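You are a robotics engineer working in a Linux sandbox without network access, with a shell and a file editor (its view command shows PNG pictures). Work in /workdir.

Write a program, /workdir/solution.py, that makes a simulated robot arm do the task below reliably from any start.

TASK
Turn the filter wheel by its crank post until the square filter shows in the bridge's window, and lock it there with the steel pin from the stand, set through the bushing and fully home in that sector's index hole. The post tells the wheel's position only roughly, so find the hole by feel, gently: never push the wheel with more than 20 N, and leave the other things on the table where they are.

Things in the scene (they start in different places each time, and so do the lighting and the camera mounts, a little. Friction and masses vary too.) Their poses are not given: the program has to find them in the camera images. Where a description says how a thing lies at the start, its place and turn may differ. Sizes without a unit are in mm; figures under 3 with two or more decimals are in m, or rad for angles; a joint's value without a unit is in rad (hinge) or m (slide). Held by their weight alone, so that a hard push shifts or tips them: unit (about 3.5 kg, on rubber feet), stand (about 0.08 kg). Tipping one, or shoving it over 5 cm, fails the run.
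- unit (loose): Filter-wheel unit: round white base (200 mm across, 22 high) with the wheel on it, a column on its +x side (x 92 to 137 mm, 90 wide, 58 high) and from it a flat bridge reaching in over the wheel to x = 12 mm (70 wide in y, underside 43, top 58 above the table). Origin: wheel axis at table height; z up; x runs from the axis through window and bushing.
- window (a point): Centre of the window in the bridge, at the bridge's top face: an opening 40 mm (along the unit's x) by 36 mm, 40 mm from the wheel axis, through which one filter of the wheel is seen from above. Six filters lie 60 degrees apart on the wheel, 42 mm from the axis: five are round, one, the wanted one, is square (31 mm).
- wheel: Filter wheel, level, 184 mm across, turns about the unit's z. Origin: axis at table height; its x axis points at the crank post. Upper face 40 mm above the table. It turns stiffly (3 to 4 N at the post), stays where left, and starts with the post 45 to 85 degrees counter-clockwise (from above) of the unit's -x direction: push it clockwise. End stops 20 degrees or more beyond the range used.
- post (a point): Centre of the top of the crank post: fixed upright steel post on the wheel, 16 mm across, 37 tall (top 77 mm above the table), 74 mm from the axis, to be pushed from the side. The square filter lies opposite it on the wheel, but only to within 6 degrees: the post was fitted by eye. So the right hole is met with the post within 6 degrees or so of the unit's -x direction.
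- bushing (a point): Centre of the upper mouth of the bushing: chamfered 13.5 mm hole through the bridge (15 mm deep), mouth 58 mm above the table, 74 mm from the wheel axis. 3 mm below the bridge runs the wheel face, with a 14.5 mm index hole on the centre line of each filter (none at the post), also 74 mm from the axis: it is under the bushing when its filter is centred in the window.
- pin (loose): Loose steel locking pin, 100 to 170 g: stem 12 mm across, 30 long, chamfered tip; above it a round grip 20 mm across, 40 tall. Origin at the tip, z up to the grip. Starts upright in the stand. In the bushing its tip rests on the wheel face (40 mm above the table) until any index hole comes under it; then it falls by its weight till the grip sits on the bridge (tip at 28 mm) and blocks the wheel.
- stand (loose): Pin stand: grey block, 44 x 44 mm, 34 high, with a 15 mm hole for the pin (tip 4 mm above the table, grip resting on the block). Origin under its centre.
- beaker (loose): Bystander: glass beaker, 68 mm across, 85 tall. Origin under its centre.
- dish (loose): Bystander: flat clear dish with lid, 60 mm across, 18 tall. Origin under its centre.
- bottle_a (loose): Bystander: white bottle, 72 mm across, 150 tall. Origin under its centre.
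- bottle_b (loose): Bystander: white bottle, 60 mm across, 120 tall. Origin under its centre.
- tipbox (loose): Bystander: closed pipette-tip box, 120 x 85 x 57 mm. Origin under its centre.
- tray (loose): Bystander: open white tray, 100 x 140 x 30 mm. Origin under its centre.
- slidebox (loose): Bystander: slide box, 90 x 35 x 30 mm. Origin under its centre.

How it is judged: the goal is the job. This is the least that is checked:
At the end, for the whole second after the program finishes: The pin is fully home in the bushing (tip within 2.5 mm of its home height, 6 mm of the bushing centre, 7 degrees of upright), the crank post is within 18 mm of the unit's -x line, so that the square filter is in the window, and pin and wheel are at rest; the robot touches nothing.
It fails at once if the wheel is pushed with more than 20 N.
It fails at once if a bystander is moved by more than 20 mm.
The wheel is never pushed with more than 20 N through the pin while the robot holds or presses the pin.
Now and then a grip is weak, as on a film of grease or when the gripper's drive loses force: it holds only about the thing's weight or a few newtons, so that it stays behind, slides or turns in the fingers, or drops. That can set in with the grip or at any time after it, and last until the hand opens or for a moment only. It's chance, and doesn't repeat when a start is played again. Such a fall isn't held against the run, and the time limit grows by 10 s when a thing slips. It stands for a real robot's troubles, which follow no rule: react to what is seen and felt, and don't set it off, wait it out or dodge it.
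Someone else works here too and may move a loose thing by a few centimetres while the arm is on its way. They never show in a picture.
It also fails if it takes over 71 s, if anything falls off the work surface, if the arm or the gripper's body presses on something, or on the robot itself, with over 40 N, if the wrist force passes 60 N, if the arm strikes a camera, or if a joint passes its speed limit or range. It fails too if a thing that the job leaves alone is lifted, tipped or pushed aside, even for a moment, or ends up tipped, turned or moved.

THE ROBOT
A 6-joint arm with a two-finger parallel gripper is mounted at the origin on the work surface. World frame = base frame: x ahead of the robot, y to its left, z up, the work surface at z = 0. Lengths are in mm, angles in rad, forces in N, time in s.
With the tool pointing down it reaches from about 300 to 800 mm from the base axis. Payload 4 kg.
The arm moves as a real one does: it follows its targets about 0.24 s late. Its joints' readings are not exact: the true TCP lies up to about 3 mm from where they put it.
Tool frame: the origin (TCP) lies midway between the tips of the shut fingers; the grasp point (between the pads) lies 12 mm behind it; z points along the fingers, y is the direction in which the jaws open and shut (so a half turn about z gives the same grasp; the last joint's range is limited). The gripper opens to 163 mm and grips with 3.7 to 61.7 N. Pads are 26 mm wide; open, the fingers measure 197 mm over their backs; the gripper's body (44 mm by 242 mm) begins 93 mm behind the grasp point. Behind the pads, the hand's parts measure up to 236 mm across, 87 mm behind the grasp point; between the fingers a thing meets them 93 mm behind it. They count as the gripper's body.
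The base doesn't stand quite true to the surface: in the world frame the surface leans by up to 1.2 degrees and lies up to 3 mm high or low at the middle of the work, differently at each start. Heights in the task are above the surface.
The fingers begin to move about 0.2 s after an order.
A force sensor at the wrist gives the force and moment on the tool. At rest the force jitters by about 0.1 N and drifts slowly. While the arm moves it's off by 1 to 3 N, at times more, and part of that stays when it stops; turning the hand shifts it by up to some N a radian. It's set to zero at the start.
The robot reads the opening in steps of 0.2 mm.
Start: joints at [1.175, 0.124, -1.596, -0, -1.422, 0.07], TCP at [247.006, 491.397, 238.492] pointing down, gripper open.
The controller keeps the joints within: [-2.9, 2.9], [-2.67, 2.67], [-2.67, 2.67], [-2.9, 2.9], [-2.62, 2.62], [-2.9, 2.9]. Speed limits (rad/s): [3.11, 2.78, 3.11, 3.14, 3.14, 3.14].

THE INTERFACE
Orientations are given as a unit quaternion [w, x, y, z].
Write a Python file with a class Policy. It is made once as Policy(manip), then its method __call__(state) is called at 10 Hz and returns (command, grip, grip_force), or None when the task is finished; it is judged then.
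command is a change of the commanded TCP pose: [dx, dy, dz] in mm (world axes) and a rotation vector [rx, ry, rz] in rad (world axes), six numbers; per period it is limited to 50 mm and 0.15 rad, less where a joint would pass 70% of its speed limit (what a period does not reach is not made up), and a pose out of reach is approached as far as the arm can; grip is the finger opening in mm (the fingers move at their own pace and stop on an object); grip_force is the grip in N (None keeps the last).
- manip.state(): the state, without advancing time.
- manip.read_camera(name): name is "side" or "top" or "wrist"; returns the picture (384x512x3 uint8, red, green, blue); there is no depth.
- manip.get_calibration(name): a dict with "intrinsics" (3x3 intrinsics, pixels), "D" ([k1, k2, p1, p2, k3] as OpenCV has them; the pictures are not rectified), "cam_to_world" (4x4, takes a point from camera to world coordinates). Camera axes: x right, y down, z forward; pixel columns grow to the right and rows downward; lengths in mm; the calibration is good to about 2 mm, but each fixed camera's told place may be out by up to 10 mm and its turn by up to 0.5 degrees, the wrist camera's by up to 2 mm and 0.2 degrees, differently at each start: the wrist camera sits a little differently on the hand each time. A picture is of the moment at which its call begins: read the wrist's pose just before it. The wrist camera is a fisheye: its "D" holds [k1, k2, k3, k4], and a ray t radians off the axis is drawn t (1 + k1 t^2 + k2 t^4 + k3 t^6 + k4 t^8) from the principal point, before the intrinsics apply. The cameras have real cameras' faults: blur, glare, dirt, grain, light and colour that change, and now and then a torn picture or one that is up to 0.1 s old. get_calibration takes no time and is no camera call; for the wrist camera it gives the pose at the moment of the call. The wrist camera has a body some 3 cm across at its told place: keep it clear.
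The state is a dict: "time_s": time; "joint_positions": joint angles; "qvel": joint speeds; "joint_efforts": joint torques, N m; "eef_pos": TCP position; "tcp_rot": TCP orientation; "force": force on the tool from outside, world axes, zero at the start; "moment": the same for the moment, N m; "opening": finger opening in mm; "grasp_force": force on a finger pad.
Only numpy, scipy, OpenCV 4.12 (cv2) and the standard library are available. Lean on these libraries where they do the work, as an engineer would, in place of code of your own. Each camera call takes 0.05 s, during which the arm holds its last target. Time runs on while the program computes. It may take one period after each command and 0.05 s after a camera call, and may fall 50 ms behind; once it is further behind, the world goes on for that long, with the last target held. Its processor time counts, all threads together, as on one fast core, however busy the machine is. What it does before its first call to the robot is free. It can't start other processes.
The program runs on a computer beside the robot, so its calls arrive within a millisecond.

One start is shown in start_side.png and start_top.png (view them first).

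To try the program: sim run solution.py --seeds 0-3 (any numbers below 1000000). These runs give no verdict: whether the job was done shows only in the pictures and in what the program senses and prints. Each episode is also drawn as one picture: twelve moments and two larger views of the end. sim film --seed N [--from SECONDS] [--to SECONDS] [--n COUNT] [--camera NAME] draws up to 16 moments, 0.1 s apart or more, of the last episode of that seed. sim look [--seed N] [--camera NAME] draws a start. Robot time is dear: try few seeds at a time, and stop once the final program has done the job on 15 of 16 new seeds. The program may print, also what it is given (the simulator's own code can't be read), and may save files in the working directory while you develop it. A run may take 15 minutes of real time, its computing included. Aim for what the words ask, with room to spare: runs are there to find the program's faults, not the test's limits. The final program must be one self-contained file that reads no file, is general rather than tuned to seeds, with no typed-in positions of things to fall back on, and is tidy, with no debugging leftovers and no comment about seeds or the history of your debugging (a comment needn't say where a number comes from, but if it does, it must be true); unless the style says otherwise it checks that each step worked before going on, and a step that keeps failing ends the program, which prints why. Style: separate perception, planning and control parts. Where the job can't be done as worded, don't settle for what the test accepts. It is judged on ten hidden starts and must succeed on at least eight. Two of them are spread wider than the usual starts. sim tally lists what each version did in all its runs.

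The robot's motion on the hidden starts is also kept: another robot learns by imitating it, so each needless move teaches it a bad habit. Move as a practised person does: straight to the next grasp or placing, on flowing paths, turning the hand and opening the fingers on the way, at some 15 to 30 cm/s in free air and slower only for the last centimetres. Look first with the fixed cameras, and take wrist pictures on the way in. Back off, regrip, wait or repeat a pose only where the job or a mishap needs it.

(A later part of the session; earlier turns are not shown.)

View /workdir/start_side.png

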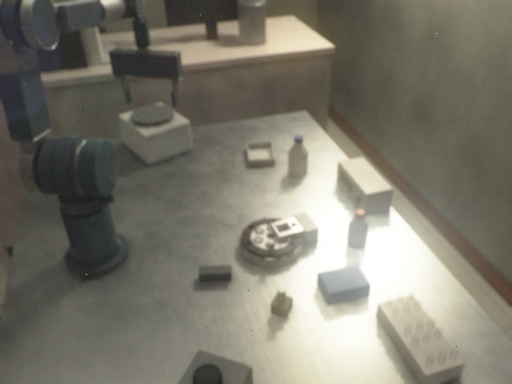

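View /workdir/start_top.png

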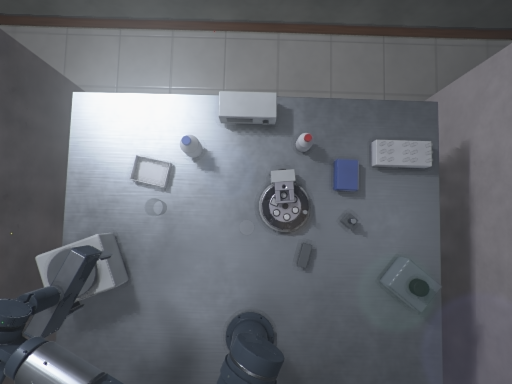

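```bash
cd /workdir && wc -l solution.py && sed -n 1,700p solution.py
```

```bash
cd /workdir && sed -n 700,1400p solution.py | head -c 29000
```

```text
1335 solution.py
"""Turns a filter wheel to its square filter and locks it there with the pin.

The file has three parts:
  perception  fits edge models of the unit, the stand and the pin to the camera pictures;
  planning    chooses hand poses and paths;
  control     drives the arm through the steps of the job and checks each of them.
Units are mm, rad, N and s.
"""
import copy
from collections import deque, namedtuple

import cv2
import numpy as np
from scipy.spatial.transform import Rotation

cv2.setNumThreads(1)

DEG = np.pi / 180
UP = np.array([0.0, 0.0, 1.0])

CRANK_RADIUS = 74.0      # of the post, the index holes and the bushing alike
WHEEL_FACE = 40.0
BRIDGE_TOP = 58.0
POST_TOP = 77.0
POST_RADIUS = 8.0
STAND_TOP = 34.0
STEM_LENGTH = 30.0
PIN_LENGTH = 70.0
GRIP_RADIUS = 10.0


def heading(angle):
    return np.array([np.cos(angle), np.sin(angle), 0.0])


def spin(angle):
    c, s = np.cos(angle), np.sin(angle)
    return np.array([[c, -s, 0.0], [s, c, 0.0], [0.0, 0.0, 1.0]])


def wrap(angle):
    return (angle + np.pi) % (2 * np.pi) - np.pi


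def length(vector):
    return float(np.linalg.norm(vector))


def box(xs, ys, zs):
    return np.array([[x, y, z] for x in xs for y in ys for z in zs], float)


# ======================================================================================
# Perception
# ======================================================================================

# An edge model is an array with one row per sample: point, tangent, kind.  The kind says what
# the picture shows there, looking along the tangent; outlines run counter-clockwise, so that
# their left side is the inside.
DARK_LEFT, EITHER, BRIGHT_LEFT, DARK_LINE = -1, 0, 1, 2


def circle(x, y, z, radius, count, kind):
    a = np.linspace(0, 2 * np.pi, count, endpoint=False)
    c, s, zero = np.cos(a), np.sin(a), np.zeros(count)
    return np.column_stack([x + radius * c, y + radius * s, z + zero, -s, c, zero, kind + zero])


def line(start, end, count, kind):
    start, end = np.asarray(start, float), np.asarray(end, float)
    points = start + np.outer((np.arange(count) + 0.5) / count, end - start)
    return np.hstack([points, np.tile([*(end - start) / length(end - start), kind], (count, 1))])


def rectangle(xs, ys, z, count, kind):
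    corners = [(xs[0], ys[0], z), (xs[1], ys[0], z), (xs[1], ys[1], z), (xs[0], ys[1], z)]
    return np.vstack([line(corners[i], corners[(i + 1) % 4], count, kind) for i in range(4)])


def placed(edges, rotation, shift=0.0):
    return np.hstack([edges[:, :3] @ rotation.T + shift, edges[:, 3:6] @ rotation.T, edges[:, 6:]])


def sample(image, uv):
    uv = uv.astype(np.float32)
    return cv2.remap(image, uv[..., 0], uv[..., 1], cv2.INTER_LINEAR)


class View:
    """One picture with its calibration; a wrist picture also knows what the hand hides."""

    def __init__(self, picture, calibration, hand=None):
        self.picture = picture
        self.grey = cv2.cvtColor(picture.astype(np.float32), cv2.COLOR_RGB2GRAY)
        self.intrinsics = np.asarray(calibration["intrinsics"], float)
        self.distortion = np.asarray(calibration["D"], float)
        pose = np.asarray(calibration["cam_to_world"], float)
        self.rotation, self.eye = pose[:3, :3], pose[:3, 3]
        self.hand = hand
        self.clear = np.ones(self.grey.shape, np.float32)
        if hand is not None:
            self.clear[236:] = 0
            for side in (-1, 1):
                across = side * (hand.opening / 2 + np.array([0.0, 17.0]))
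                self.hide(hand.to_world(box((-13, 13), across, (-95, 0))))

    def project(self, points):
        local = (points - self.eye) @ self.rotation
        x, y, z = local[..., 0], local[..., 1], local[..., 2]
        if len(self.distortion) == 4:
            radius = np.hypot(x, y) + 1e-9
            t = np.arctan2(radius, z)
            scale = t * np.polyval([*self.distortion[::-1], 1], t * t) / radius
            x, y = x * scale, y * scale
        else:
            k1, k2, p1, p2, k3 = self.distortion
            x, y = x / z, y / z
            r2 = x * x + y * y
            scale = np.polyval([k3, k2, k1, 1], r2)
            x, y = (x * scale + 2 * p1 * x * y + p2 * (r2 + 2 * x * x),
                    y * scale + 2 * p2 * x * y + p1 * (r2 + 2 * y * y))
        return np.stack([x, y], -1) * np.diag(self.intrinsics)[:2] + self.intrinsics[:2, 2]

    def locate(self, pixels, z):
        """Where the rays of a fixed camera's pixels meet the level plane at height z."""
        flat = cv2.undistortPoints(pixels.reshape(-1, 1, 2).astype(float),
                                   self.intrinsics, self.distortion)[:, 0]
        rays = np.column_stack([flat, np.ones(len(flat))]) @ self.rotation.T
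        return self.eye + rays * ((z - self.eye[2]) / rays[:, 2:])

    def outline(self, solid):
        return cv2.convexHull(self.project(solid).astype(np.float32))[:, 0]

    def hide(self, solid):
        cv2.fillConvexPoly(self.clear, np.round(self.outline(solid)).astype(np.int32), 0)

    def without(self, *solids):
        view = copy.copy(self)
        view.clear = self.clear.copy()
        for solid in solids:
            view.hide(solid)
        return view

    def from_hand(self):
        """The same picture, fingers and all, with the hand's frame in place of the world's."""
        view = copy.copy(self)
        view.rotation, view.eye = self.hand.rotation.T @ self.rotation, self.hand.to_local(self.eye)
        view.clear = np.ones_like(self.clear)
        return view

    def behind(self, solid, points, margin=0.7):
        """Which points are drawn within the outline of a convex solid, or within margin pixels."""
        corners = self.outline(solid)
        sides = np.roll(corners, -1, 0) - corners
        outward = sides[:, ::-1] * [1, -1] / np.linalg.norm(sides, axis=1, keepdims=True)
        return (self.project(points) @ outward.T - (corners * outward).sum(1)).max(1) < margin

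    def shows(self, points):
        return sample(self.clear, self.project(points)[None])[0] > 0.99


class PlanView:
    """A square of a level plane, redrawn from a picture as seen from straight above."""

    def __init__(self, view, centre, half, step):
        self.step, self.count = step, int(np.ceil(half / step))
        self.centre = np.asarray(centre, float)
        offsets = np.arange(-self.count, self.count + 1) * step
        grid = np.stack(np.meshgrid(offsets, offsets, [0.0]), -1)[:, :, 0]
        pixels = view.project(self.centre + grid)
        self.grey = cv2.GaussianBlur(sample(view.grey, pixels), (0, 0), 0.8)
        self.clear = cv2.erode((sample(view.clear, pixels) > 0.99).astype(np.float32), None)
        gx, gy = (cv2.Sobel(self.grey, -1, *order, scale=1 / 8) for order in ((1, 0), (0, 1)))
        size = np.hypot(gx, gy) + 1e-6
        self.noise = 1.0 + 1.5 * float(np.median(size[::3, ::3]))
        weight = self.clear * size / (size + self.noise)
        self.directions = self.encode(gx / size, gy / size) * weight[..., None]

    @staticmethod
    def encode(x, y):
        """An edge normal, once with its sign and once (by the doubled angle) without."""
        return np.stack([x, y, x * x - y * y, 2 * x * y], -1)

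    def expected(self, edges):
        kind = edges[:, 6:]
        signed, unsigned = kind * (abs(kind) == 1), kind == EITHER
        return self.encode(-edges[:, 4], edges[:, 3]) * np.hstack([signed, signed, unsigned, unsigned])

    def match(self, edges):
        """Agreement (-1 to 1) with edges given about an origin, for the origin in each cell."""
        cells = np.round(edges[:, :2] / self.step).astype(int)
        reach = abs(cells).max()
        kernel = np.zeros((2 * reach + 1, 2 * reach + 1, 4), np.float32)
        np.add.at(kernel, (cells[:, 1] + reach, cells[:, 0] + reach), self.expected(edges))
        return sum(cv2.filter2D(self.directions[..., i], -1, kernel[..., i], borderType=cv2.BORDER_CONSTANT)
                   for i in range(4) if kernel[..., i].any()) / len(edges)

    def match_turns(self, edges, angles):
        """Agreement with edges given about the centre of the view, for each of their turns."""
        turned = np.vstack([placed(edges, spin(angle)) for angle in angles])
        cells = (turned[:, :2] / self.step + self.count).reshape(len(angles), -1, 2)
        agreement = (sample(self.directions, cells) * self.expected(turned).reshape(len(angles), -1, 4)).sum(-1)
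        valleys = self.clear * (cv2.GaussianBlur(self.grey, (0, 0), 3.0 / self.step) - self.grey)
        valleys = sample(valleys / (abs(valleys) + self.noise), cells)
        return np.where(edges[:, 6] == DARK_LINE, valleys, agreement).mean(1)

    def point(self, row, column):
        return self.centre + self.step * np.array([column - self.count, row - self.count, 0.0])


def peak(scores):
    return np.unravel_index(np.argmax(scores), scores.shape)


def trace_edges(view, edges, reach):
    """Looks across each sample for the edge it expects.

    Returns the sample's pixel, its normal, how far along that the edge lies, and a weight."""
    pixels = view.project(edges[:, :3])
    along = view.project(edges[:, :3] + edges[:, 3:6]) - pixels
    normals = along[:, ::-1] * [1, -1] / (np.linalg.norm(along, axis=1, keepdims=True) + 1e-9)
    count = int(2 * reach)
    offsets = np.arange(-count - 3, count + 4) / 2
    strip = pixels[:, None] + offsets[:, None] * normals[:, None]
    beside = 0.7 * normals[:, None, ::-1] * [1, -1]
    profile = (sample(view.grey, strip - beside) + sample(view.grey, strip) + sample(view.grey, strip + beside)) / 3
    rise = profile[:, 4:-2] - profile[:, 2:-4] + (profile[:, 5:-1] - profile[:, 1:-5]) / 2
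    valley = profile[:, :-6] + profile[:, 6:] - 2 * profile[:, 3:-3]
    kind = edges[:, 6:]
    response = np.select([kind == DARK_LINE, kind == EITHER], [valley, abs(rise)], rise * kind)
    left, middle, right = response[:, :-2], response[:, 1:-1], response[:, 2:]
    strength = np.where((middle >= left) & (middle > right) & (middle > 0), middle / (abs(middle) + 10), 0)
    best = np.argmax(strength * np.exp(-0.5 * (offsets[4:-4] / reach) ** 2), 1)
    left, middle, right, strength = (a[np.arange(len(best)), best] for a in (left, middle, right, strength))
    fraction = np.clip((left - right) / (2 * np.minimum(left - 2 * middle + right, -1e-6)), -0.5, 0.5)
    return pixels, normals, offsets[4:-4][best] + fraction / 2, strength


Fit = namedtuple("Fit", "pose covariance score")


def fit_model(view, model, guess, spread, reaches=(4, 3, 2, 2)):
    """Robust least-squares fit of a model's pose to the edges in a picture.

    The guess is also the prior, with the standard deviations in spread.  Glare makes bright
    areas grow a little, which is fitted along with the pose.  The score (0 to 1) tells how
    well the visible edges were found in place."""
    pose, growth = np.array(guess, float), 0.0
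    stiffness = np.append(1 / np.square(spread), 4.0)
    for reach in reaches:
        edges = model.edges(pose, view)
        visible = model.visible(pose, view, edges[:, :3]) & view.shows(edges[:, :3])
        if visible.sum() < 8:
            return Fit(pose, np.diag(np.square(spread)), 0.0)
        edges = edges[visible]
        pixels, normals, offsets, strength = trace_edges(view, edges, reach)
        nudged = np.array([model.edges(pose + step, view)[visible, :3] for step in 1e-3 * np.eye(len(pose))])
        slopes = ((view.project(nudged) - pixels) * normals).sum(-1).T / 1e-3
        slopes = np.column_stack([slopes, -edges[:, 6] * (abs(edges[:, 6]) == 1)])
        offsets = offsets - growth * slopes[:, -1]
        pull = stiffness * np.append(guess - pose, -growth)
        residual = offsets
        for scale in np.geomspace(reach / 2, reach / 4, 4):
            weighted = slopes.T * (strength / (1 + (residual / scale) ** 2) ** 2)
            covariance = np.linalg.inv(weighted @ slopes + np.diag(stiffness))
            change = covariance @ (weighted @ offsets + pull)
            residual = offsets - slopes @ change
        pose, growth = pose + change[:-1], growth + change[-1]
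    return Fit(pose, covariance[:-1, :-1], float(np.mean(strength * np.exp(-0.5 * (residual / 0.6) ** 2))))


class UnitModel:
    """Pose: origin x, y, z, yaw, slopes along x and y, wheel angle.

    The wheel angle runs counter-clockwise and is zero when the square filter's index hole is
    under the bushing."""

    YAW, WHEEL = 3, 6
    LOOSE = np.array([10, 10, 6, 0.1, 0.012, 0.012, 0.1])
    DRIFT = np.array([0.3, 0.3, 0.3, 0.001, 0.0005, 0.0005, 0.001])
    RANGE_ERROR = 0.007
    FAIR, GOOD = 0.5, 0.65
    DISC = np.vstack([circle(0, 0, 40.5, 61.5, 72, BRIGHT_LEFT), circle(0, 0, 42, 11.5, 16, DARK_LEFT)])
    ROUND_FILTERS = np.vstack([circle(*42 * heading(60 * DEG * i)[:2], 41, 12.7, 18, DARK_LINE) for i in range(1, 6)])
    SQUARE_FILTER = rectangle((28, 56), (-14, 14), 41, 5, DARK_LINE)
    POST_CAP = circle(-CRANK_RADIUS, 0, POST_TOP, POST_RADIUS, 14, BRIGHT_LEFT)
    BUSHING = circle(CRANK_RADIUS, 0, BRIDGE_TOP, 7.6, 20, DARK_LEFT)
    FRAME = np.vstack([
        line((55, -35, BRIDGE_TOP), (85, -35, BRIDGE_TOP), 8, BRIGHT_LEFT),
        line((85, 35, BRIDGE_TOP), (55, 35, BRIDGE_TOP), 8, BRIGHT_LEFT),
        rectangle((20, 60), (-18, 18), BRIDGE_TOP, 6, DARK_LEFT),
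        line((92, -45, BRIDGE_TOP), (137, -45, BRIDGE_TOP), 8, EITHER),
        line((137, -45, BRIDGE_TOP), (137, 45, BRIDGE_TOP), 14, EITHER),
        line((137, 45, BRIDGE_TOP), (92, 45, BRIDGE_TOP), 8, EITHER)])
    WHEEL_EDGES = np.vstack([DISC, ROUND_FILTERS, SQUARE_FILTER])
    BRIDGE = box((12, 137), (-35, 35), (43, BRIDGE_TOP))

    @staticmethod
    def rotation(pose):
        return Rotation.from_rotvec([pose[5], -pose[4], 0]).as_matrix() @ spin(pose[3])

    @classmethod
    def point(cls, pose, local):
        return pose[:3] + np.asarray(local, float) @ cls.rotation(pose).T

    @classmethod
    def edges(cls, pose, view):
        rotation = cls.rotation(pose)
        return np.vstack([placed(cls.WHEEL_EDGES, rotation @ spin(pose[cls.WHEEL]), pose[:3]),
                          placed(np.vstack([cls.BUSHING, cls.FRAME]), rotation, pose[:3])])

    @classmethod
    def visible(cls, pose, view, points):
        on_wheel = np.arange(len(points)) < len(cls.WHEEL_EDGES)
        return ~(on_wheel & view.behind(cls.point(pose, cls.BRIDGE), points, 1.0))

    @classmethod
    def search(cls, view, centre, half, step, yaws, angles):
        """A rough pose, found axis first, and by how much the post is set off from the wheel angle."""
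        plan = PlanView(view, centre + WHEEL_FACE * UP, half + 70, step)
        origin = plan.point(*peak(plan.match(cls.DISC))) - WHEEL_FACE * UP
        bridge, face, cap = (PlanView(view, origin + z * UP, 150, step) for z in (BRIDGE_TOP, WHEEL_FACE, POST_TOP))
        yaw = yaws[np.argmax(bridge.match_turns(np.vstack([cls.BUSHING, cls.FRAME]), yaws))]
        filters = face.match_turns(np.vstack([cls.ROUND_FILTERS, cls.SQUARE_FILTER]), yaw + angles)
< truncated lines 326-386 >
...def grip(tip, axis, margin=0.0):
        return cylinder(tip + STEM_LENGTH * axis, tip + PIN_LENGTH * axis, GRIP_RADIUS + margin)

    @classmethod
    def outline(cls, tip, axis, view, stem_shows=False):
        rotation = frame_about(axis, view.eye - tip)
        distance = (view.eye - tip) @ rotation[:, 0]
        parts = [cls.CAP, cls.RINGS, flanks(GRIP_RADIUS, (STEM_LENGTH, PIN_LENGTH), distance)]
        if stem_shows:
            parts += [cls.STEM_END, flanks(6.0, (2, STEM_LENGTH), distance)]
        return placed(np.vstack(parts), rotation, tip)

    @classmethod
    def groove_match(cls, view, tip, axis, slides):
        """How well (up to 2) the grip's two grooves show, were the pin slid towards its tip by each amount."""
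        near_side = circle(0, 0, 0, GRIP_RADIUS, 50, EITHER)[cls.NEAR_SIDE, :3] @ frame_about(axis, view.eye - tip).T

        def brightness(height):
            return sample(view.grey, view.project(tip + near_side + (height - slides)[:, None, None] * axis)).mean(1)

        def groove(height):
            below, above = brightness(height - 4), brightness(height + 4)
            depth = 0.7 * np.minimum(below, above) + 0.3 * np.maximum(below, above) - brightness(height)
            return depth / (abs(depth) + 2)

        first, second = cls.GROOVES
        return groove(first) + groove(second) - np.maximum(groove(2 * first - second), 0)

    def edges(self, pose, view):
        return self.outline(self.tip(pose), self.axis(pose), view, self.stem_shows)

    def visible(self, pose, view, points):
        tip, axis = self.tip(pose), self.axis(pose)
        along, eye = (points - tip) @ axis, view.eye - tip
        facing = (points - tip - np.outer(along, axis)) @ eye > -1e-6
        hidden_stem = (along < STEM_LENGTH - 0.1) & view.behind(self.grip(tip, axis), points)
        return ~hidden_stem & (facing | (eye @ axis > PIN_LENGTH) | (along < PIN_LENGTH - 0.1))


class LyingPinModel(PinModel):
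    """A dropped pin.  The first lean is a turn about the vertical."""

    LOOSE = np.array([10, 10, 2.5, 0.15, 0.03])
    DRIFT = np.array([0.5, 0.5, 0.3, 0.02, 0.005])
    RANGE_ERROR = 0.03
    FAIR, GOOD, CONVINCING = 0.3, 0.45, 0.75
    SHAPE = np.vstack([rectangle((-20, 20), (-10, 10), 0, 8, EITHER)[:24],
                       rectangle((-50, -20), (-6, 6), 0, 6, EITHER)[np.r_[0:6, 12:24]],
                       line((4, -7, 0), (4, 7, 0), 4, EITHER), line((12, -7, 0), (12, 7, 0), 4, EITHER)])

    def __init__(self, direction):
        super().__init__(heading(direction), heading(direction + np.pi / 2), stem_shows=True)

    @classmethod
    def search(cls, view, centre, half, count):
        """The likeliest pins whose axis lies level with the centre, as (model, pose, merit)."""
        plan = PlanView(view, centre, half, 2.0)
        directions = np.arange(0, 360, 10) * DEG
        maps = np.array([plan.match(placed(cls.SHAPE, spin(direction))) for direction in directions])
        scores, found = maps.max(0), []
        for _ in range(count):
            row, column = peak(scores)
            cv2.circle(scores, (int(column), int(row)), 4, -1, -1)
            model = cls(directions[np.argmax(maps[:, row, column])])
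            found.append((model, *model.rate(view, [*plan.point(row, column), 0, 0])))
        return found

    def rate(self, view, guess):
        """The fitted pose, and a merit that also asks for the grooves."""
        fit = fit_model(view, self, guess, self.LOOSE, (3, 2, 1.5))
        grooves = self.groove_match(view, self.tip(fit.pose), self.axis(fit.pose), np.arange(-1.5, 2))
        return fit.pose, fit.score + 0.15 * grooves.max()

    def search_near(self, view, pose):
        plan = PlanView(view, pose[:3], 90, 2.0)
        direction = np.arctan2(*self.axis(pose)[1::-1])
        return np.array([*plan.point(*peak(plan.match(placed(self.SHAPE, spin(direction))))), *pose[3:]])


class StandModel:
    """The stand with the pin in it.  Pose: origin x, y, z, yaw, offset x, y of the pin."""

    TOP = rectangle((-22, 22), (-22, 22), STAND_TOP, 8, EITHER)
    FOOT = rectangle((-22, 22), (-22, 22), 0, 6, EITHER)
    BLOCK = np.vstack([TOP, FOOT])
    YAWS = np.arange(0, 90, 10) * DEG
    LOOSE = np.array([10, 10, 8, 0.2, 0.7, 0.7])
    DRIFT = np.array([0.3, 0.3, 0.3, 0.01, 0.1, 0.1])
    RANGE_ERROR = 0.02
    FAIR, GOOD = 0.38, 0.5

    @staticmethod
    def tip(pose):
        return pose[:3] + [pose[4], pose[5], STAND_TOP - STEM_LENGTH]

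    @classmethod
    def edges(cls, pose, view):
        return np.vstack([placed(cls.BLOCK, spin(pose[3]), pose[:3]), PinModel.outline(cls.tip(pose), UP, view)])

    @classmethod
    def visible(cls, pose, view, points):
        visible = (np.arange(len(points)) >= len(cls.BLOCK)) | ~view.behind(PinModel.grip(cls.tip(pose), UP), points)
        foot = slice(len(cls.TOP), len(cls.BLOCK))
        visible[foot] &= ~view.behind(points[:len(cls.TOP)], points[foot], 2.0)
        return visible

    @classmethod
    def scores(cls, view, centre, half, step):
        """A map of how much each place looks like the stand, with the best yaw for each."""
        top, cap = (PlanView(view, centre + z * UP, half + 35, step) for z in (STAND_TOP, STAND_TOP + 40))
        blocks = np.array([top.match(placed(cls.TOP, spin(yaw))) for yaw in cls.YAWS])
        bright = PinModel.CAP.copy()
        bright[:, 6] = BRIGHT_LEFT
        pins = cv2.dilate(np.maximum(cap.match(bright), 0.8 * cap.match(PinModel.CAP)), None)
        table = cv2.medianBlur(top.grey.astype(np.uint8), 2 * int(64 / step) + 1)
        darkness = table - cv2.GaussianBlur(top.grey, (0, 0), 15 / step)
        scores = blocks.max(0) + 0.9 * pins + 0.3 * darkness / (abs(darkness) + 8)
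        return top, scores, cls.YAWS[blocks.argmax(0)]

    @classmethod
    def search_near(cls, view, pose):
        plan, scores, yaws = cls.scores(view, pose[:3], 50, 2.0)
        best = peak(scores)
        return np.array([*(plan.point(*best) - STAND_TOP * UP), pose[3] + wrap(4 * (yaws[best] - pose[3])) / 4, 0, 0])


class Tracker:
    """Kalman filter over a model's fits to wrist pictures, which also follows a thing that is moved."""

    STALE = 0.04    # spread of a picture's age

    def __init__(self, model, pose):
        self.model, self.pose = model, np.array(pose, float)
        self.covariance = np.diag(np.square(model.LOOSE))
        self.stray = None       # the last fit, if it disagreed with the estimate
        self.sightings = 0      # fits in agreement since the thing was last out of sight
        self.seen_at = -np.inf

    def confirmed(self, time):
        return self.sightings >= 2 and self.stray is None and time - self.seen_at < 1.0

    def expect(self, index, value, spread):
        """Takes note that the robot has changed one of the pose's values."""
        self.pose[index] = value
        self.covariance[index, index] += spread ** 2
        self.sightings = 0

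    def measure(self, view):
        fit = fit_model(view, self.model, self.pose, self.model.LOOSE)
        if fit.score < self.model.GOOD:
            other = fit_model(view, self.model, self.model.search_near(view, self.pose), self.model.LOOSE)
            if other.score > fit.score + 0.03:
                return other
        return fit

    def update(self, view):
        fit, hand = self.measure(view), view.hand
        if fit.score < self.model.FAIR:
            return
        if hand.time - self.seen_at > 1.5:
            self.sightings = 0
            self.covariance[:3, :3] += np.eye(3)
        self.covariance += np.diag(np.square(self.model.DRIFT))
        smear = np.zeros(len(self.pose))
        smear[:3] = self.STALE * (hand.velocity + np.cross(hand.turn_rate, self.pose[:3] - hand.position))
        smear[3] = self.STALE * hand.turn_rate[2]
        noise = fit.covariance + np.outer(smear, smear)
        ray = fit.pose[:3] - view.eye
        noise[:3, :3] += np.eye(3) * (0.002 * length(ray)) ** 2 + np.outer(ray, ray) * self.model.RANGE_ERROR ** 2
        if not self.agree(fit.pose - self.pose, self.covariance + noise):
            if self.stray is None or not self.agree(fit.pose - self.stray.pose, self.stray.covariance + noise):
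                self.stray = Fit(fit.pose, noise, fit.score)
                return
            self.pose, self.covariance, self.sightings = self.stray.pose, self.stray.covariance, 1
        gain = self.covariance @ np.linalg.inv(self.covariance + noise)
        self.pose = self.pose + gain @ (fit.pose - self.pose)
        self.covariance = self.covariance - gain @ self.covariance
        self.stray, self.seen_at = None, hand.time
        self.sightings += 1

    @staticmethod
    def agree(difference, covariance):
        return difference[:3] @ np.linalg.solve(covariance[:3, :3] + np.eye(3), difference[:3]) < 16


class HeldPin:
    """Follows the pin between the fingers, where a weak grip lets it slide.  In the hand's frame."""

    SLIDES = np.arange(-14, 28, 0.5)

    def __init__(self, tip, axis):
        self.model, self.axis = PinModel(axis, stem_shows=True), np.array(axis)
        self.grasped = self.model.pose_at(tip)
        self.slide = 0.0                # towards the tip
        self.evidence = np.zeros(len(self.SLIDES))
        self.sideways = [np.zeros(5)]   # shifts and skews across the jaws, as the camera sees them
        self.slanted = axis[2] > -0.99  # then the pads hold only a short length, and let it skew

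    @property
    def pose(self):
        return self.grasped + np.median(self.sideways, 0) - [*(self.slide * self.axis), 0, 0]

    @property
    def tip(self):
        return self.model.tip(self.pose)

    def solid(self, hand):
        return hand.to_world(cylinder(self.tip, self.tip + PIN_LENGTH * self.axis, GRIP_RADIUS + 1))

    def update(self, view):
        view = view.from_hand()
        match = PinModel.groove_match(view, self.tip + self.slide * self.axis, self.axis, self.SLIDES)
        self.evidence = 0.45 * self.evidence + match - 0.01 * abs(self.SLIDES - self.slide)
        if self.evidence.max() > 0.3:
            self.slide = self.SLIDES[np.argmax(self.evidence)]
        fit = fit_model(view, self.model, self.pose, [0.7, 2.0, 1.5, 0.01, 0.08 if self.slanted else 0.001], (3, 2, 1.5))
        self.sideways.append(fit.pose * [0, 1, 0, 0, 1])


ABSENT, RESTING, HOME = "absent", "resting on the wheel", "home"


def pin_in_bushing(view, unit):
    """Whether the pin stands in the bushing, and how deep."""
    unit = fit_model(view, UnitModel, unit, UnitModel.LOOSE).pose
    model = PinModel(UnitModel.rotation(unit)[:, 2])

    def score(height, lean):
        guess = model.pose_at(UnitModel.point(unit, [CRANK_RADIUS, 0, height]))
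        guess += [*(0.8 * model.MIDDLE * lean), 0, *lean]
        return fit_model(view, model, guess, [1.2, 1.2, 1.0, 0.04, 0.04], (3, 2, 1.5)).score

    leans = 0.07 * np.array([(0, 0), (1, 0), (-1, 0), (0, 1), (0, -1)])
    home, resting = score(BRIDGE_TOP - STEM_LENGTH, leans[0]), max(score(WHEEL_FACE, lean) for lean in leans)
    if max(home, resting) < 0.3:
        return ABSENT
    return HOME if home > resting else RESTING


Obstacle = namedtuple("Obstacle", "points radius height")


def find_coloured_things(view):
    """The bottles, by their caps, and the tip box: the tall things that may crowd the stand."""
    colour = cv2.GaussianBlur(view.picture.astype(np.float32), (0, 0), 1)
    red, green, blue = cv2.split(colour / np.median(colour[::4, ::4], (0, 1)))
    things = []
    for excess, height in ((blue - np.maximum(red, green), 150), (red - np.maximum(blue, green), 120)):
        marked = (excess / (red + green + blue + 0.3) > 0.06) & (view.clear > 0)
        for contour in cv2.findContours(marked.astype(np.uint8), cv2.RETR_EXTERNAL, cv2.CHAIN_APPROX_NONE)[0]:
            area = cv2.contourArea(contour)
            if 12 < area < 130:
                things.append(Obstacle(view.locate(contour.mean(0), height) * [1, 1, 0], 0.24 * height, height))
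            elif 130 <= area < 1500:
                things.append(Obstacle(view.locate(contour, 57) * [1, 1, 0], 0, 57))
    return things


def unit_solids(pose):
    return [UnitModel.point(pose, solid) for solid in
            (cylinder(0 * UP, WHEEL_FACE * UP, 104), box((80, 140), (-48, 48), (0, BRIDGE_TOP)))]


def find_lying_pin(view, unit):
    """A dropped pin on the table, the wheel or the bridge, as (model, pose), or None."""
    below = (view.eye - unit[:3]) @ UnitModel.rotation(unit) * [1, 1, 0]
    found = LyingPinModel.search(view.without(*unit_solids(unit)), UnitModel.point(unit, below + GRIP_RADIUS * UP), 300, 20)
    for centre, half, count in (([0, 0, WHEEL_FACE], 130, 12), ([75, 0, BRIDGE_TOP], 90, 4)):
        found += LyingPinModel.search(view, UnitModel.point(unit, centre) + GRIP_RADIUS * UP, half, count)
    model, pose, merit = max(found, key=lambda candidate: candidate[2])
    return (model, pose) if merit > LyingPinModel.CONVINCING else None


def within_reach(plan):
    offsets = np.arange(-plan.count, plan.count + 1) * plan.step
    x, y = np.meshgrid(plan.centre[0] + offsets, plan.centre[1] + offsets)
    return (abs(np.hypot(x, y) - 550) < 270) & (x > 200) & (plan.clear > 0)


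def survey(view):
    """From the top camera: the unit's fit, the likeliest poses of the stand, and the obstacles."""
    middle = np.array([550.0, 0.0, 0.0])
    rough, post_offset = UnitModel.search(view, middle, 320, 2.5, np.arange(-90, 90) * DEG, np.arange(20, 110) * DEG)
    unit = fit_model(view, UnitModel, rough, [5, 5, 0.5, 0.1, 0.001, 0.001, 0.1], (2, 2))
    view = view.without(*unit_solids(unit.pose))
    obstacles = find_coloured_things(view)
    view = view.without(*(cylinder(o.points[0], o.points[0] + o.height * UP, 30) for o in obstacles if o.radius))
    plan, scores, yaws = StandModel.scores(view, middle, 520, 2.5)
    scores[~within_reach(plan)] = -1
    stands = []
    for _ in range(3):
        row, column = peak(scores)
        stands.append(np.array([*(plan.point(row, column) - STAND_TOP * UP), yaws[row, column], 0, 0]))
        cv2.circle(scores, (int(column), int(row)), int(60 / plan.step), -1, -1)
    return unit, post_offset, stands, obstacles


# ======================================================================================
# Planning
# ======================================================================================

Pose = namedtuple("Pose", "position rotation")

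POST_GAP = 40.0         # opening with which the fingers straddle the post
PUSH_HEIGHT = 56.0      # of the fingertips at the post
PIN_GAP = 48.0          # opening with which the fingers come down around the pin
PIN_OVERLAP = 31.0      # length of the pin's grip between the pads
LYING_GAP = 34.0        # opening with which they come down around a dropped pin
SLANT = 30 * DEG        # of the fingers at a dropped pin
CLOCKWISE, COUNTER_CLOCKWISE = -1, 1


def pointing_down(yaw):
    return spin(yaw) @ np.diag([1.0, -1.0, -1.0])
```

```text

def raised(pose, height):
    return Pose(pose.position + height * UP, pose.rotation)


def pushing_pose(unit, angle, direction):
    """The hand astride the post, its trailing pad square against a post that stands at this angle."""
    lead = -direction * (POST_GAP / 2 - POST_RADIUS)
    local = spin(angle) @ [-CRANK_RADIUS, lead, PUSH_HEIGHT]
    return Pose(UnitModel.point(unit, local), pointing_down(unit[UnitModel.YAW] + angle))


def pad_angle(unit, position, direction):
    """The inverse of pushing_pose: where a post stands that touches the trailing pad."""
    x, y, _ = (position - unit[:3]) @ UnitModel.rotation(unit)
    return np.arctan2(-y, -x) - direction * np.arctan((POST_GAP / 2 - POST_RADIUS) / CRANK_RADIUS)


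def bushing_mouth(unit):
    return UnitModel.point(unit, [CRANK_RADIUS, 0, BRIDGE_TOP])


def unit_obstacles(unit, post_angle):
    column = UnitModel.point(unit, rectangle((92, 137), (-45, 45), 0, 8, EITHER)[:, :3])
    post = UnitModel.point(unit, -CRANK_RADIUS * heading(post_angle))
    return [Obstacle(column, 0, BRIDGE_TOP), Obstacle(post[None], POST_RADIUS, POST_TOP)]


def clearance(position, yaw, obstacles):
    """Least level gap from the open fingers, or the gripper's body, to what stands high enough to meet them."""
    gaps = [np.inf]
    for obstacle in obstacles:
        local = abs((obstacle.points - position) @ spin(yaw))[:, :2]
        for half_size, above in (((15, PIN_GAP / 2 + 17), 0), ((24, 121), 99)):
            if obstacle.height > position[2] + above - 12:
                gaps.append(np.linalg.norm(np.maximum(local - half_size, 0), axis=1).min() - obstacle.radius)
    return min(gaps)


def grasp_yaw(position, preferred, obstacles):
    """The yaw nearest the preferred one that keeps the hand well clear of the obstacles."""
    turns = np.arange(-90, 91, 10) * DEG
    merits = [min(clearance(position, preferred + turn, obstacles), 35) - 4 * abs(turn) for turn in turns]
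    return preferred + turns[np.argmax(merits)]


def lying_grasp(tip, axis):
    """Takes a lying pin with the fingers slanted towards its tip, so that the hand can stand it up."""
    level = axis * [1, 1, 0] / length(axis[:2])
    fingers = -level * np.sin(SLANT) - UP * np.cos(SLANT)
    wrist_can_turn = level @ tip > np.cos(135 * DEG) * length(tip[:2])
    return Pose(tip + 40 * axis, frame_about(fingers, level if wrist_can_turn else -level))


def room_beside(pose, obstacles):
    """Whether the fingers, and the slanted hand above them, keep off the obstacles at a lying pin."""
    hand = np.vstack([box((-13, 13), (-33, 33), (0, -30, -60)), box((-22, 22), np.linspace(-121, 121, 9), [-100])])
    hand = pose.position + hand @ pose.rotation.T
    return all(np.linalg.norm((point - o.points)[:, :2], axis=1).min() > o.radius + 4
               for o in obstacles for point in hand if point[2] < o.height + 5)


def upright_rotation(pin, mouth, yaw, obstacles):
    """The hand's rotation that stands a held pin up over the bushing.

    A slanted hand leans to the side, where the wrist is freest, and away from the bottles."""
    if not pin.slanted:
        return pointing_down(yaw)

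    def room(lean):
        body = mouth + np.outer([100, 200], lean)
        return min([length((o.points[0] - point)[:2]) for o in obstacles if o.height > 100 for point in body], default=0)

    lean = max((heading(yaw + turn) for turn in (-110 * DEG, 110 * DEG)), key=room)
    return frame_about(UP, lean) @ frame_about(pin.axis, -UP).T


def arc(start, end, rise, summit, drop, bulge=0.0):
    """A path that leaves straight up by rise, arches near the summit height and ends with a straight drop."""
    t = np.linspace(0, 1, 25)[:, None]
    lifted, hover = start + rise * UP, end + drop * UP
    first, second = (np.append(point[:2], max(point[2], summit)) for point in (lifted, hover))
    middle = (first + second) / 2
    arch = np.vstack([((1 - t) ** 2 * a + 2 * t * (1 - t) * b + t ** 2 * c)[1:]
                      for a, b, c in ((lifted, first, middle), (middle, second, hover))])
    level = (end - start) * [1, 1, 0]
    share = (arch - start) @ level / (level @ level + 1e-9)
    arch += np.outer(4 * share * (1 - share) * bulge, np.cross(UP, level) / (length(level) + 1e-9))
    return np.vstack([start + t[::3] * rise * UP, arch, hover - t[3::3] * drop * UP])


def detour(start, end, obstacles):
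    """The least sideways bulge of an arc that passes the bottles at a safe distance."""
    bottles = np.array([o.points[0, :2] for o in obstacles if o.height > 100] + [(np.inf, np.inf)])

    def merit(bulge):
        gaps = np.linalg.norm(arc(start, end, 0, 0, 0, bulge)[:, None, :2] - bottles, axis=2)
        return min(gaps.min(), 105) - 0.05 * abs(bulge)

    return max(np.arange(-120, 121, 15), key=merit)


def speed_limits(path, top_speed, end_speed, acceleration):
    """Distance along a path at each point, and the speed that its bends and its end allow there."""
    steps = np.diff(path, axis=0)
    lengths = np.linalg.norm(steps, axis=1) + 1e-6
    distance = np.append(0, np.cumsum(lengths))
    bend = np.linalg.norm(np.diff(steps / lengths[:, None], axis=0), axis=1) / (lengths[1:] + lengths[:-1]) * 2
    bend[np.minimum(lengths[1:], lengths[:-1]) < 1e-3] = 0
    local = np.concatenate([[top_speed], np.sqrt(1.5 * acceleration / (bend + 1e-9)).clip(70, top_speed), [end_speed]])
    braking = np.minimum.accumulate((local ** 2 + 2 * acceleration * distance)[::-1])[::-1]
    return distance, np.sqrt(np.maximum(braking - 2 * acceleration * distance, 0))


# ======================================================================================
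# Control
# ======================================================================================

class StepFailed(Exception):
    pass


def rotation_between(start, end):
    return Rotation.from_matrix(end @ start.T).as_rotvec()


def limited(vector, size):
    return vector * min(1.0, size / (length(vector) + 1e-9))


class Hand:
    """The hand as the robot's sensors report it."""

    def __init__(self, state, before=None):
        self.time, self.opening = state["time_s"], state["opening"]
        self.pad_force = state["grasp_force"]
        self.push = 2 * self.pad_force      # of one pad alone: the reading is the mean of the two
        self.position, self.force = np.array(state["eef_pos"]), np.array(state["force"])
        self.rotation = Rotation.from_quat(state["tcp_rot"], scalar_first=True).as_matrix()
        self.velocity = self.turn_rate = np.zeros(3)
        if before is not None and self.time > before.time:
            self.velocity = (self.position - before.position) / (self.time - before.time)
            self.turn_rate = rotation_between(before.rotation, self.rotation) / (self.time - before.time)

    def to_world(self, points):
        return self.position + np.asarray(points) @ self.rotation.T

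    def to_local(self, points):
        return (points - self.position) @ self.rotation


class Arm:
    """Motion primitives.  Each is a generator that yields one command per period."""

    TOP_SPEED, ACCELERATION, TURN_RATE = 270.0, 500.0, 0.9

    def __init__(self, manip):
        self.manip = manip
        self.hand = Hand(manip.state())
        self.target = Pose(self.hand.position, self.hand.rotation)
        self.opening, self.grip_force = self.hand.opening, 35.0
        self.speed = 0.0
        self.period = 0.1       # of the present cycle: each picture lengthens it

    def sense(self, state):
        self.hand, self.period = Hand(state, self.hand), 0.1

    def look(self):
        calibration = self.manip.get_calibration("wrist")
        self.period += 0.05
        return View(self.manip.read_camera("wrist"), calibration, self.hand)

    def look_from(self, name, count=3):
        """The median of a few pictures, which is free of tears and has less grain."""
        pictures = [self.manip.read_camera(name) for _ in range(count)]
        return View(np.median(pictures, 0), self.manip.get_calibration(name))

    def command(self, pose):
        shift = limited(pose.position - self.target.position, 48)
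        turn = limited(rotation_between(self.target.rotation, pose.rotation), 0.14)
        self.target = Pose(self.target.position + shift, Rotation.from_rotvec(turn).as_matrix() @ self.target.rotation)
        self.speed = length(shift) / self.period
        yield np.concatenate([shift, turn]), self.opening, self.grip_force

    def hold(self, seconds, watch=None):
        until = self.hand.time + seconds - 0.01
        while self.hand.time < until:
            if watch:
                watch()
            yield from self.command(self.target)

    def travel(self, goal, rise=0.0, summit=0.0, drop=0.0, bulge=0.0, end_speed=0.0, watch=None):
        """Follows an arc to goal(), which may shift on the way, and turns the hand meanwhile.

        watch(distance left) is called in each period, and ends the move by returning True."""
        start, end, place = self.target, goal().position, 0.0
        while True:
            path = arc(start.position, end, rise, summit, drop, bulge)
            turn = rotation_between(start.rotation, goal().rotation)
            distance, limits = speed_limits(path, self.TOP_SPEED, end_speed, self.ACCELERATION)
            indices = np.arange(len(path))
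            done = np.interp(place, indices, distance)
            if watch and watch(distance[-1] - done):
                return False
            turning = max(distance[-1] - rise - drop, 1.0)
            speed = min(self.speed + self.ACCELERATION * self.period,
                        np.interp(done + self.speed * self.period / 2, distance, limits))
            if rise < done + speed * self.period and done < rise + turning:
                speed = min(speed, self.TURN_RATE * turning / (1.3 * length(turn) + 1e-6))
            done = min(done + max(speed, min(15, turning)) * self.period, distance[-1])
            place = np.interp(done, distance, indices)
            share = np.clip((done - rise) / turning, 0, 1)
            share = 0.4 * share + 0.6 * share * share * (3 - 2 * share)
            yield from self.command(Pose(np.array([np.interp(done, distance, axis) for axis in path.T]),
                                         Rotation.from_rotvec(share * turn).as_matrix() @ start.rotation))
            if distance[-1] - done <= end_speed * self.period:
                return True
            end = end + limited(goal().position - end, 8 + 0.05 * (distance[-1] - done))

    def descend(self, goal, top_speed, end_speed=0.0, watch=None):
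        """Comes straight down to goal(), and only while above it.  Stops short if something is in the way.

        watch() is called in each period, and ends the move by returning True."""
        tare = self.hand.force
        while not (watch and watch()):
            if self.hand.force[2] - tare[2] > 6:
                yield from self.ease_off()
                break
            pose = goal()
            level, height = (pose.position - self.target.position) * [1, 1, 0], self.target.position[2] - pose.position[2]
            speed = min(top_speed, self.speed + self.ACCELERATION * self.period,
                        np.sqrt(end_speed ** 2 + 0.5 * self.ACCELERATION * abs(height)))
            fall = min(height, speed * self.period * (length(level) < 6))
            step = limited(level, 50 * self.period) - fall * UP
            yield from self.command(Pose(self.target.position + step, pose.rotation))
            if length(pose.position - self.target.position) < 0.1:
                return True
        return False

    def ease_off(self):
        """Takes back what the lagging arm has not yet carried out."""
        yield from self.command(Pose(self.hand.position + UP, self.target.rotation))

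    def lift(self, height, top_speed=150.0, end_speed=0.0):
        top, speed = self.target.position[2] + height, 0.0
        while (left := top - self.target.position[2]) > 0.01:
            speed = min(top_speed, speed + self.ACCELERATION * self.period, np.sqrt(end_speed ** 2 + self.ACCELERATION * left))
            yield from self.command(raised(self.target, min(left, speed * self.period)))

    def settle(self, watch=None):
        """Comes to rest and takes the pose reached as the target, in case a joint's limit cut a move short."""
        yield from self.hold(0.9, watch)
        self.target = Pose(self.hand.position, self.hand.rotation)

    def grip(self):
        """Shuts the fingers and waits until they have stopped."""
        self.opening = 0.0
        yield from self.hold(0.3)
        before = np.inf
        while before - self.hand.opening > 1 and not self.grips_firmly():
            before = self.hand.opening
            yield from self.hold(0.1)

    def grips_firmly(self):
        return self.hand.pad_force > 0.4 * self.grip_force

    def release(self, opening):
        self.opening = opening
        yield from self.hold(0.4)


class Job:
    """The steps of the task."""

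    SHORT_OF_HOLE = 10 * DEG    # the wheel waits here for the pin, with solid face under the bushing
    AIMS = ((0, 0), (4, 0), (-4, 0), (0, 3.5), (0, -3.5), (8, 0), (-8, 0))   # tried in turn at the bushing
    ATTEMPTS = 4

    def __init__(self, manip):
        self.arm = Arm(manip)
        self.unit = self.stand = self.pin = self.last_held_at = None
        self.stands, self.obstacles = [], []
        self.post_offset = 0.0      # angle of the post less that of the wheel
        self.sightings = deque(maxlen=3)

    def run(self):
        self.look_around()
        yield from self.straddle_post(rise=0)
        yield from self.turn_wheel()
        yield from self.fetch_pin()
        for attempt in range(self.ATTEMPTS):
            if (yield from self.set_pin()):
                yield from self.straddle_post(rise=35)
                if (yield from self.pin_state()) != ABSENT:
                    break
            if attempt == self.ATTEMPTS - 1:
                raise StepFailed("the pin keeps getting lost on its way to the bushing")
            yield from self.recover_pin()
        yield from self.lock_wheel()
        yield from self.arm.lift(50)
        yield from self.arm.hold(0.2)
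        print("The square filter is in the window and the pin is home.")

    # ---- looking

    def look_around(self):
        for _ in range(self.ATTEMPTS):
            unit, self.post_offset, self.stands, self.obstacles = survey(self.arm.look_from("top"))
            if unit.score > 0.4:
                self.unit = Tracker(UnitModel, unit.pose)
                return
        raise StepFailed("the top camera does not show the filter-wheel unit")

    def watch_unit(self):
        view = self.arm.look()
        self.unit.update(view)
        self.sightings.append(view)

    def confirm(self, tracker, watch):
        """Waits, if need be, until the wrist camera is sure of a thing."""
        for _ in range(8):
            if tracker.confirmed(self.arm.hand.time):
                return True
            watch()
            yield from self.arm.command(self.arm.target)
        return False

    def pin_state(self):
        """The pin's state in the bushing, once two pictures agree on it."""
        states = [pin_in_bushing(view, self.unit.pose) for view in list(self.sightings)[-2:]]
        while len(states) < 6 and (len(states) < 2 or states[-1] != states[-2] or states[-1] == ABSENT):
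            yield from self.arm.hold(0.1, self.watch_unit)
            states.append(pin_in_bushing(self.sightings[-1], self.unit.pose))
        return states[-1]

    # ---- the wheel

    def post_angle(self):
        return self.unit.pose[UnitModel.WHEEL] + self.post_offset

    def straddle_post(self, rise):
        arm, stand_off = self.arm, 7 * DEG
        arm.opening = POST_GAP

        def goal():
            return pushing_pose(self.unit.pose, self.post_angle() + stand_off, CLOCKWISE)

        def watch(left):
            if left < 160:
                self.watch_unit()

        for _ in range(self.ATTEMPTS):
            yield from arm.travel(lambda: raised(goal(), 50), rise, 135, 5, end_speed=80, watch=watch)
            if not (yield from self.confirm(self.unit, self.watch_unit)):
                raise StepFailed("the wrist camera does not show the unit")
            if (yield from arm.descend(goal, 100, 20, self.watch_unit)):
                return
            rise = 35
        raise StepFailed("something keeps the fingers from coming down beside the post")

    def push(self, end, direction, speed_at, blocked):
        """Sweeps the pad along the post's circle to an angle.  Returns True if the wheel blocks first."""
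        arm, unit = self.arm, self.unit.pose
        pad = pad_angle(unit, arm.target.position, direction)
        while (left := direction * (end - pad) * CRANK_RADIUS) > 0.01:
            if blocked():
                pad = pad_angle(unit, arm.hand.position, direction) - direction * DEG
                yield from arm.command(pushing_pose(unit, pad, direction))
                return True
            pad += direction * min(left, arm.period * min(arm.speed + 15, speed_at(left))) / CRANK_RADIUS
            yield from arm.command(pushing_pose(unit, pad, direction))
        return False

    def let_go_and_look(self, direction):
        """Frees the post by opening the fingers a little and reads the wheel's new angle.

        Returns how far the pad got, as an angle of the post."""
        self.arm.opening = PIN_GAP
        yield from self.arm.hold(0.2)
        reached = pad_angle(self.unit.pose, self.arm.hand.position, direction)
        self.unit.expect(UnitModel.WHEEL, reached - self.post_offset, 5 * DEG)
        if not (yield from self.confirm(self.unit, self.watch_unit)):
            raise StepFailed("the wrist camera does not show the wheel")
        return reached

    def turn_wheel(self):
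        """Brings the square filter into the window, just short of its index hole."""
        arm = self.arm
        for _ in range(self.ATTEMPTS):
            arm.opening = POST_GAP
            direction = CLOCKWISE if self.unit.pose[UnitModel.WHEEL] > self.SHORT_OF_HOLE else COUNTER_CLOCKWISE
            if (yield from self.push(self.SHORT_OF_HOLE + self.post_offset + direction * DEG, direction,
                                     lambda left: min(70, np.sqrt(200 * left)), lambda: arm.hand.push > 9)):
                raise StepFailed("the wheel does not turn")
            yield from arm.hold(0.1)
            reached = yield from self.let_go_and_look(direction)
            self.post_offset = np.clip(reached - self.unit.pose[UnitModel.WHEEL], -10 * DEG, 10 * DEG)
            if -4 * DEG < self.unit.pose[UnitModel.WHEEL] - self.SHORT_OF_HOLE < 10 * DEG:
                return
        raise StepFailed("the wheel does not follow the fingers")

    def lock_wheel(self):
        """Turns the wheel slowly until the pin falls into the hole and is felt to block it."""
        arm, direction = self.arm, CLOCKWISE
        for _ in range(self.ATTEMPTS):
            arm.opening = POST_GAP
            loads = []

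            def blocked():
                if arm.hand.push > 1:
                    loads.append(arm.hand.push)
                return bool(loads) and loads[-1] > min(max(np.median(loads), 3) + 1.3, 6.5)

            beyond = 7 * DEG
            felt = yield from self.push(self.post_offset + direction * beyond, direction,
                                        lambda left: np.clip(2 * (left - beyond * CRANK_RADIUS), 3, 25), blocked)
            reached = yield from self.let_go_and_look(direction)
            state = yield from self.pin_state()
            print("lock", felt, state, self.unit.pose[6] / DEG, (reached - self.post_offset) / DEG, np.round(loads[-4:], 1), len(loads))
            if state == HOME and abs(self.unit.pose[UnitModel.WHEEL]) < 5 * DEG:
                return
            direction = CLOCKWISE if self.unit.pose[UnitModel.WHEEL] > 0 else COUNTER_CLOCKWISE
        raise StepFailed(f"the pin does not go home: it is {state}")

    # ---- the pin

    def holds_pin(self):
        return 2 * GRIP_RADIUS - 3 < self.arm.hand.opening < 2 * GRIP_RADIUS + 3

    def pin_tip(self):
        return self.arm.hand.to_world(self.pin.tip)

    def fetch_pin(self):
        """Tries the places where the top camera saw something like the stand, the likeliest first."""
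        for guess in self.stands:
            self.stand = Tracker(StandModel, guess + [0, 0, self.unit.pose[2], 0, 0, 0])
            if (yield from self.take_from_stand()):
                return
            if self.pin is not None:
                return (yield from self.pick_up_dropped_pin())
        raise StepFailed("the wrist camera does not show the stand with its pin")

    def recover_pin(self):
        print("The pin has slipped from the fingers.")
        over_stand = length((self.last_held_at - self.stand.pose[:3])[:2]) < 20
        if not (over_stand and (yield from self.take_from_stand())):
            yield from self.pick_up_dropped_pin()

    def take_from_stand(self):
        """Draws the pin from the stand, gripping anew if it slides.  Returns False if it is not there."""
        arm, stand, unit = self.arm, self.stand, self.unit.pose
        arm.opening = PIN_GAP

        def goal():
            return Pose(StandModel.tip(stand.pose) + (PIN_LENGTH - PIN_OVERLAP) * UP, rotation)

        def watch(left=0):
            if left < 220:
                stand.update(arm.look())

        place = stand.pose[:3] + (STAND_TOP + 8) * UP
        rotation = pointing_down(grasp_yaw(place, unit[UnitModel.YAW], self.obstacles + unit_obstacles(unit, self.post_angle())))
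        yield from arm.travel(lambda: raised(goal(), 58), max(0, 92 - arm.target.position[2]), 140, 10,
                              detour(arm.target.position, place, self.obstacles), 70, watch)
        for _ in range(self.ATTEMPTS):
            if not (yield from self.confirm(stand, watch)):
                return False
            if not (yield from arm.descend(goal, 80, 10, watch)):
                yield from arm.lift(40)
                continue
            yield from arm.hold(0.1, watch)
            yield from arm.grip()
            if not self.holds_pin():
                yield from arm.release(PIN_GAP)
                return False
            self.pin = HeldPin(arm.hand.to_local(StandModel.tip(stand.pose)) * [1, 0, 1], -UP)
            self.last_held_at = self.pin_tip()
            if arm.grips_firmly() and (yield from self.draw_pin_out()):
                return True
            print("The grip on the pin is weak; gripping again.")
            if self.holds_pin():
                yield from arm.ease_off()
                yield from arm.hold(0.3, lambda: self.pin.update(arm.look()))
                yield from arm.descend(lambda: raised(goal(), self.pin.slide + 8), 40)
            yield from arm.release(PIN_GAP)
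        raise StepFailed("the pin keeps slipping at the stand")

    def draw_pin_out(self):
        """Lifts until the pin is seen to come along and is sure to clear the stand."""
        arm, pin, top = self.arm, self.pin, self.stand.pose[2] + STAND_TOP
        speed, was_firm = 0.0, True
        # As its joints reverse, the hand strays some 3 mm towards the base, which would drag the stand.
        line_up = arm.target.position[:2] * (1 + 2.2 / length(arm.target.position[:2]))
        while arm.target.position[2] - pin.tip[2] < top + 12 or self.pin_tip()[2] < top - 12:
            pin.update(arm.look())
            if not self.holds_pin() or pin.slide > 9 or not (was_firm or arm.grips_firmly()):
                return False
            speed, was_firm = min(speed + 30, 110), arm.grips_firmly()
            yield from arm.command(Pose(np.append(line_up, arm.target.position[2] + speed * arm.period), arm.target.rotation))
        return True

    def look_for_dropped_pin(self):
        """Looks down from where the pin was lost, and then from a few places around."""
        arm = self.arm
        arm.opening = LYING_GAP
        for shift in ((-60, 0), (-60, 0), (-200, 0), (-60, -220), (-60, 220)):
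            level = self.last_held_at[:2] + shift
            view_point = Pose(np.append(level * np.clip(length(level), 330, 740) / length(level), 170), pointing_down(0))
            yield from arm.travel(lambda: view_point, max(0, 100 - arm.target.position[2]), 170)
            yield from arm.settle(self.watch_unit)
            found = find_lying_pin(arm.look(), self.unit.pose)
            yield from arm.command(arm.target)
            if found:
                lying = Tracker(*found)
                if (yield from self.confirm(lying, lambda: lying.update(arm.look()))):
                    return lying
        raise StepFailed("the dropped pin is nowhere to be seen")

    def pick_up_dropped_pin(self):
        arm = self.arm
        for _ in range(self.ATTEMPTS):
            lying = yield from self.look_for_dropped_pin()

            def goal():
                return lying_grasp(lying.model.tip(lying.pose), lying.model.axis(lying.pose))

            def watch(left=0):
                lying.update(arm.look())

            if not 280 < length(goal().position[:2]) < 820:
                raise StepFailed("the dropped pin has rolled out of reach")
            if not room_beside(goal(), self.obstacles + unit_obstacles(self.unit.pose, self.post_angle())):
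                raise StepFailed("the dropped pin lies too close to something for the fingers")
            yield from arm.travel(lambda: raised(goal(), 55), 0, 150, 10, 0, 0, watch)
            yield from arm.settle(watch)
            if not (yield from self.confirm(lying, watch)) or lying.model.rate(arm.look(), lying.pose)[1] < 0.5:
                continue
            if (yield from arm.descend(lambda: raised(goal(), 30), 50, 15, watch)):
                yield from arm.descend(goal, 15, 10, watch)
            yield from arm.hold(0.3)
            if length(arm.hand.position - goal().position) > 6:
                raise StepFailed("the fingers cannot get down beside the dropped pin")
            yield from arm.grip()
            if self.holds_pin():
                axis = lying.model.axis(lying.pose) @ arm.hand.rotation * [1, 0, 1]
                self.pin = HeldPin(arm.hand.to_local(lying.model.tip(lying.pose)) * [1, 0, 1], axis / length(axis))
                yield from arm.lift(130 - arm.target.position[2], 120, 60)
                return
            yield from arm.release(LYING_GAP)
        raise StepFailed("the dropped pin could not be picked up")

    def set_pin(self):
        """Carries the pin over and lets it go in the bushing.  Returns False if it is lost on the way."""
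        arm, pin, unit = self.arm, self.pin, self.unit.pose
        rotation = upright_rotation(pin, bushing_mouth(unit), unit[UnitModel.YAW], self.obstacles)
        aim = np.zeros(3)

        def goal(height):
            return Pose(bushing_mouth(self.unit.pose) + aim + height * UP - rotation @ pin.tip, rotation)

        def watch(left=0):
            if not self.holds_pin():
                return True
            self.last_held_at = self.pin_tip()
            if left < 220:
                view = arm.look()
                pin.update(view)
                self.unit.update(view.without(pin.solid(arm.hand)))
            return False

        bulge = detour(arm.target.position, goal(0).position, self.obstacles)
        if pin.slanted:
            yield from arm.travel(lambda: goal(35), summit=180, drop=5, bulge=bulge, watch=watch)
            yield from arm.settle(watch)
        else:
            yield from arm.travel(lambda: goal(20), summit=140, drop=5, bulge=bulge, end_speed=40, watch=watch)
        for along_pads, across_jaws in self.AIMS:
            aim = along_pads * np.cross(rotation[:, 1], UP) + across_jaws * rotation[:, 1]
            if not (yield from self.confirm(self.unit, watch)) and self.holds_pin():
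                raise StepFailed("the wrist camera does not show the unit")
            entered = (yield from arm.descend(lambda: goal(3), 40, 10, watch)) and (yield from self.feel_into_bushing())
            if entered or not self.holds_pin():
                break
            yield from arm.lift(goal(16).position[2] - arm.target.position[2], 60)
            yield from arm.hold(0.3, watch)
        else:
            raise StepFailed("the pin does not enter the bushing")
        arm.opening = POST_GAP
        yield from arm.hold(0.2)
        if pin.slanted:
            yield from arm.hold(0.2)
            yield from arm.lift(70)
        return length((self.last_held_at - bushing_mouth(self.unit.pose))[:2]) < 12

    def feel_into_bushing(self):
        """Lowers the pin gently, yielding to the chamfer.  Returns whether it is deep enough to be let go.

        It stops a few millimetres above the wheel, so that the wheel is never pressed."""
        arm, pin, tare = self.arm, self.pin, self.arm.hand.force
        mouth, until, slide = bushing_mo
```

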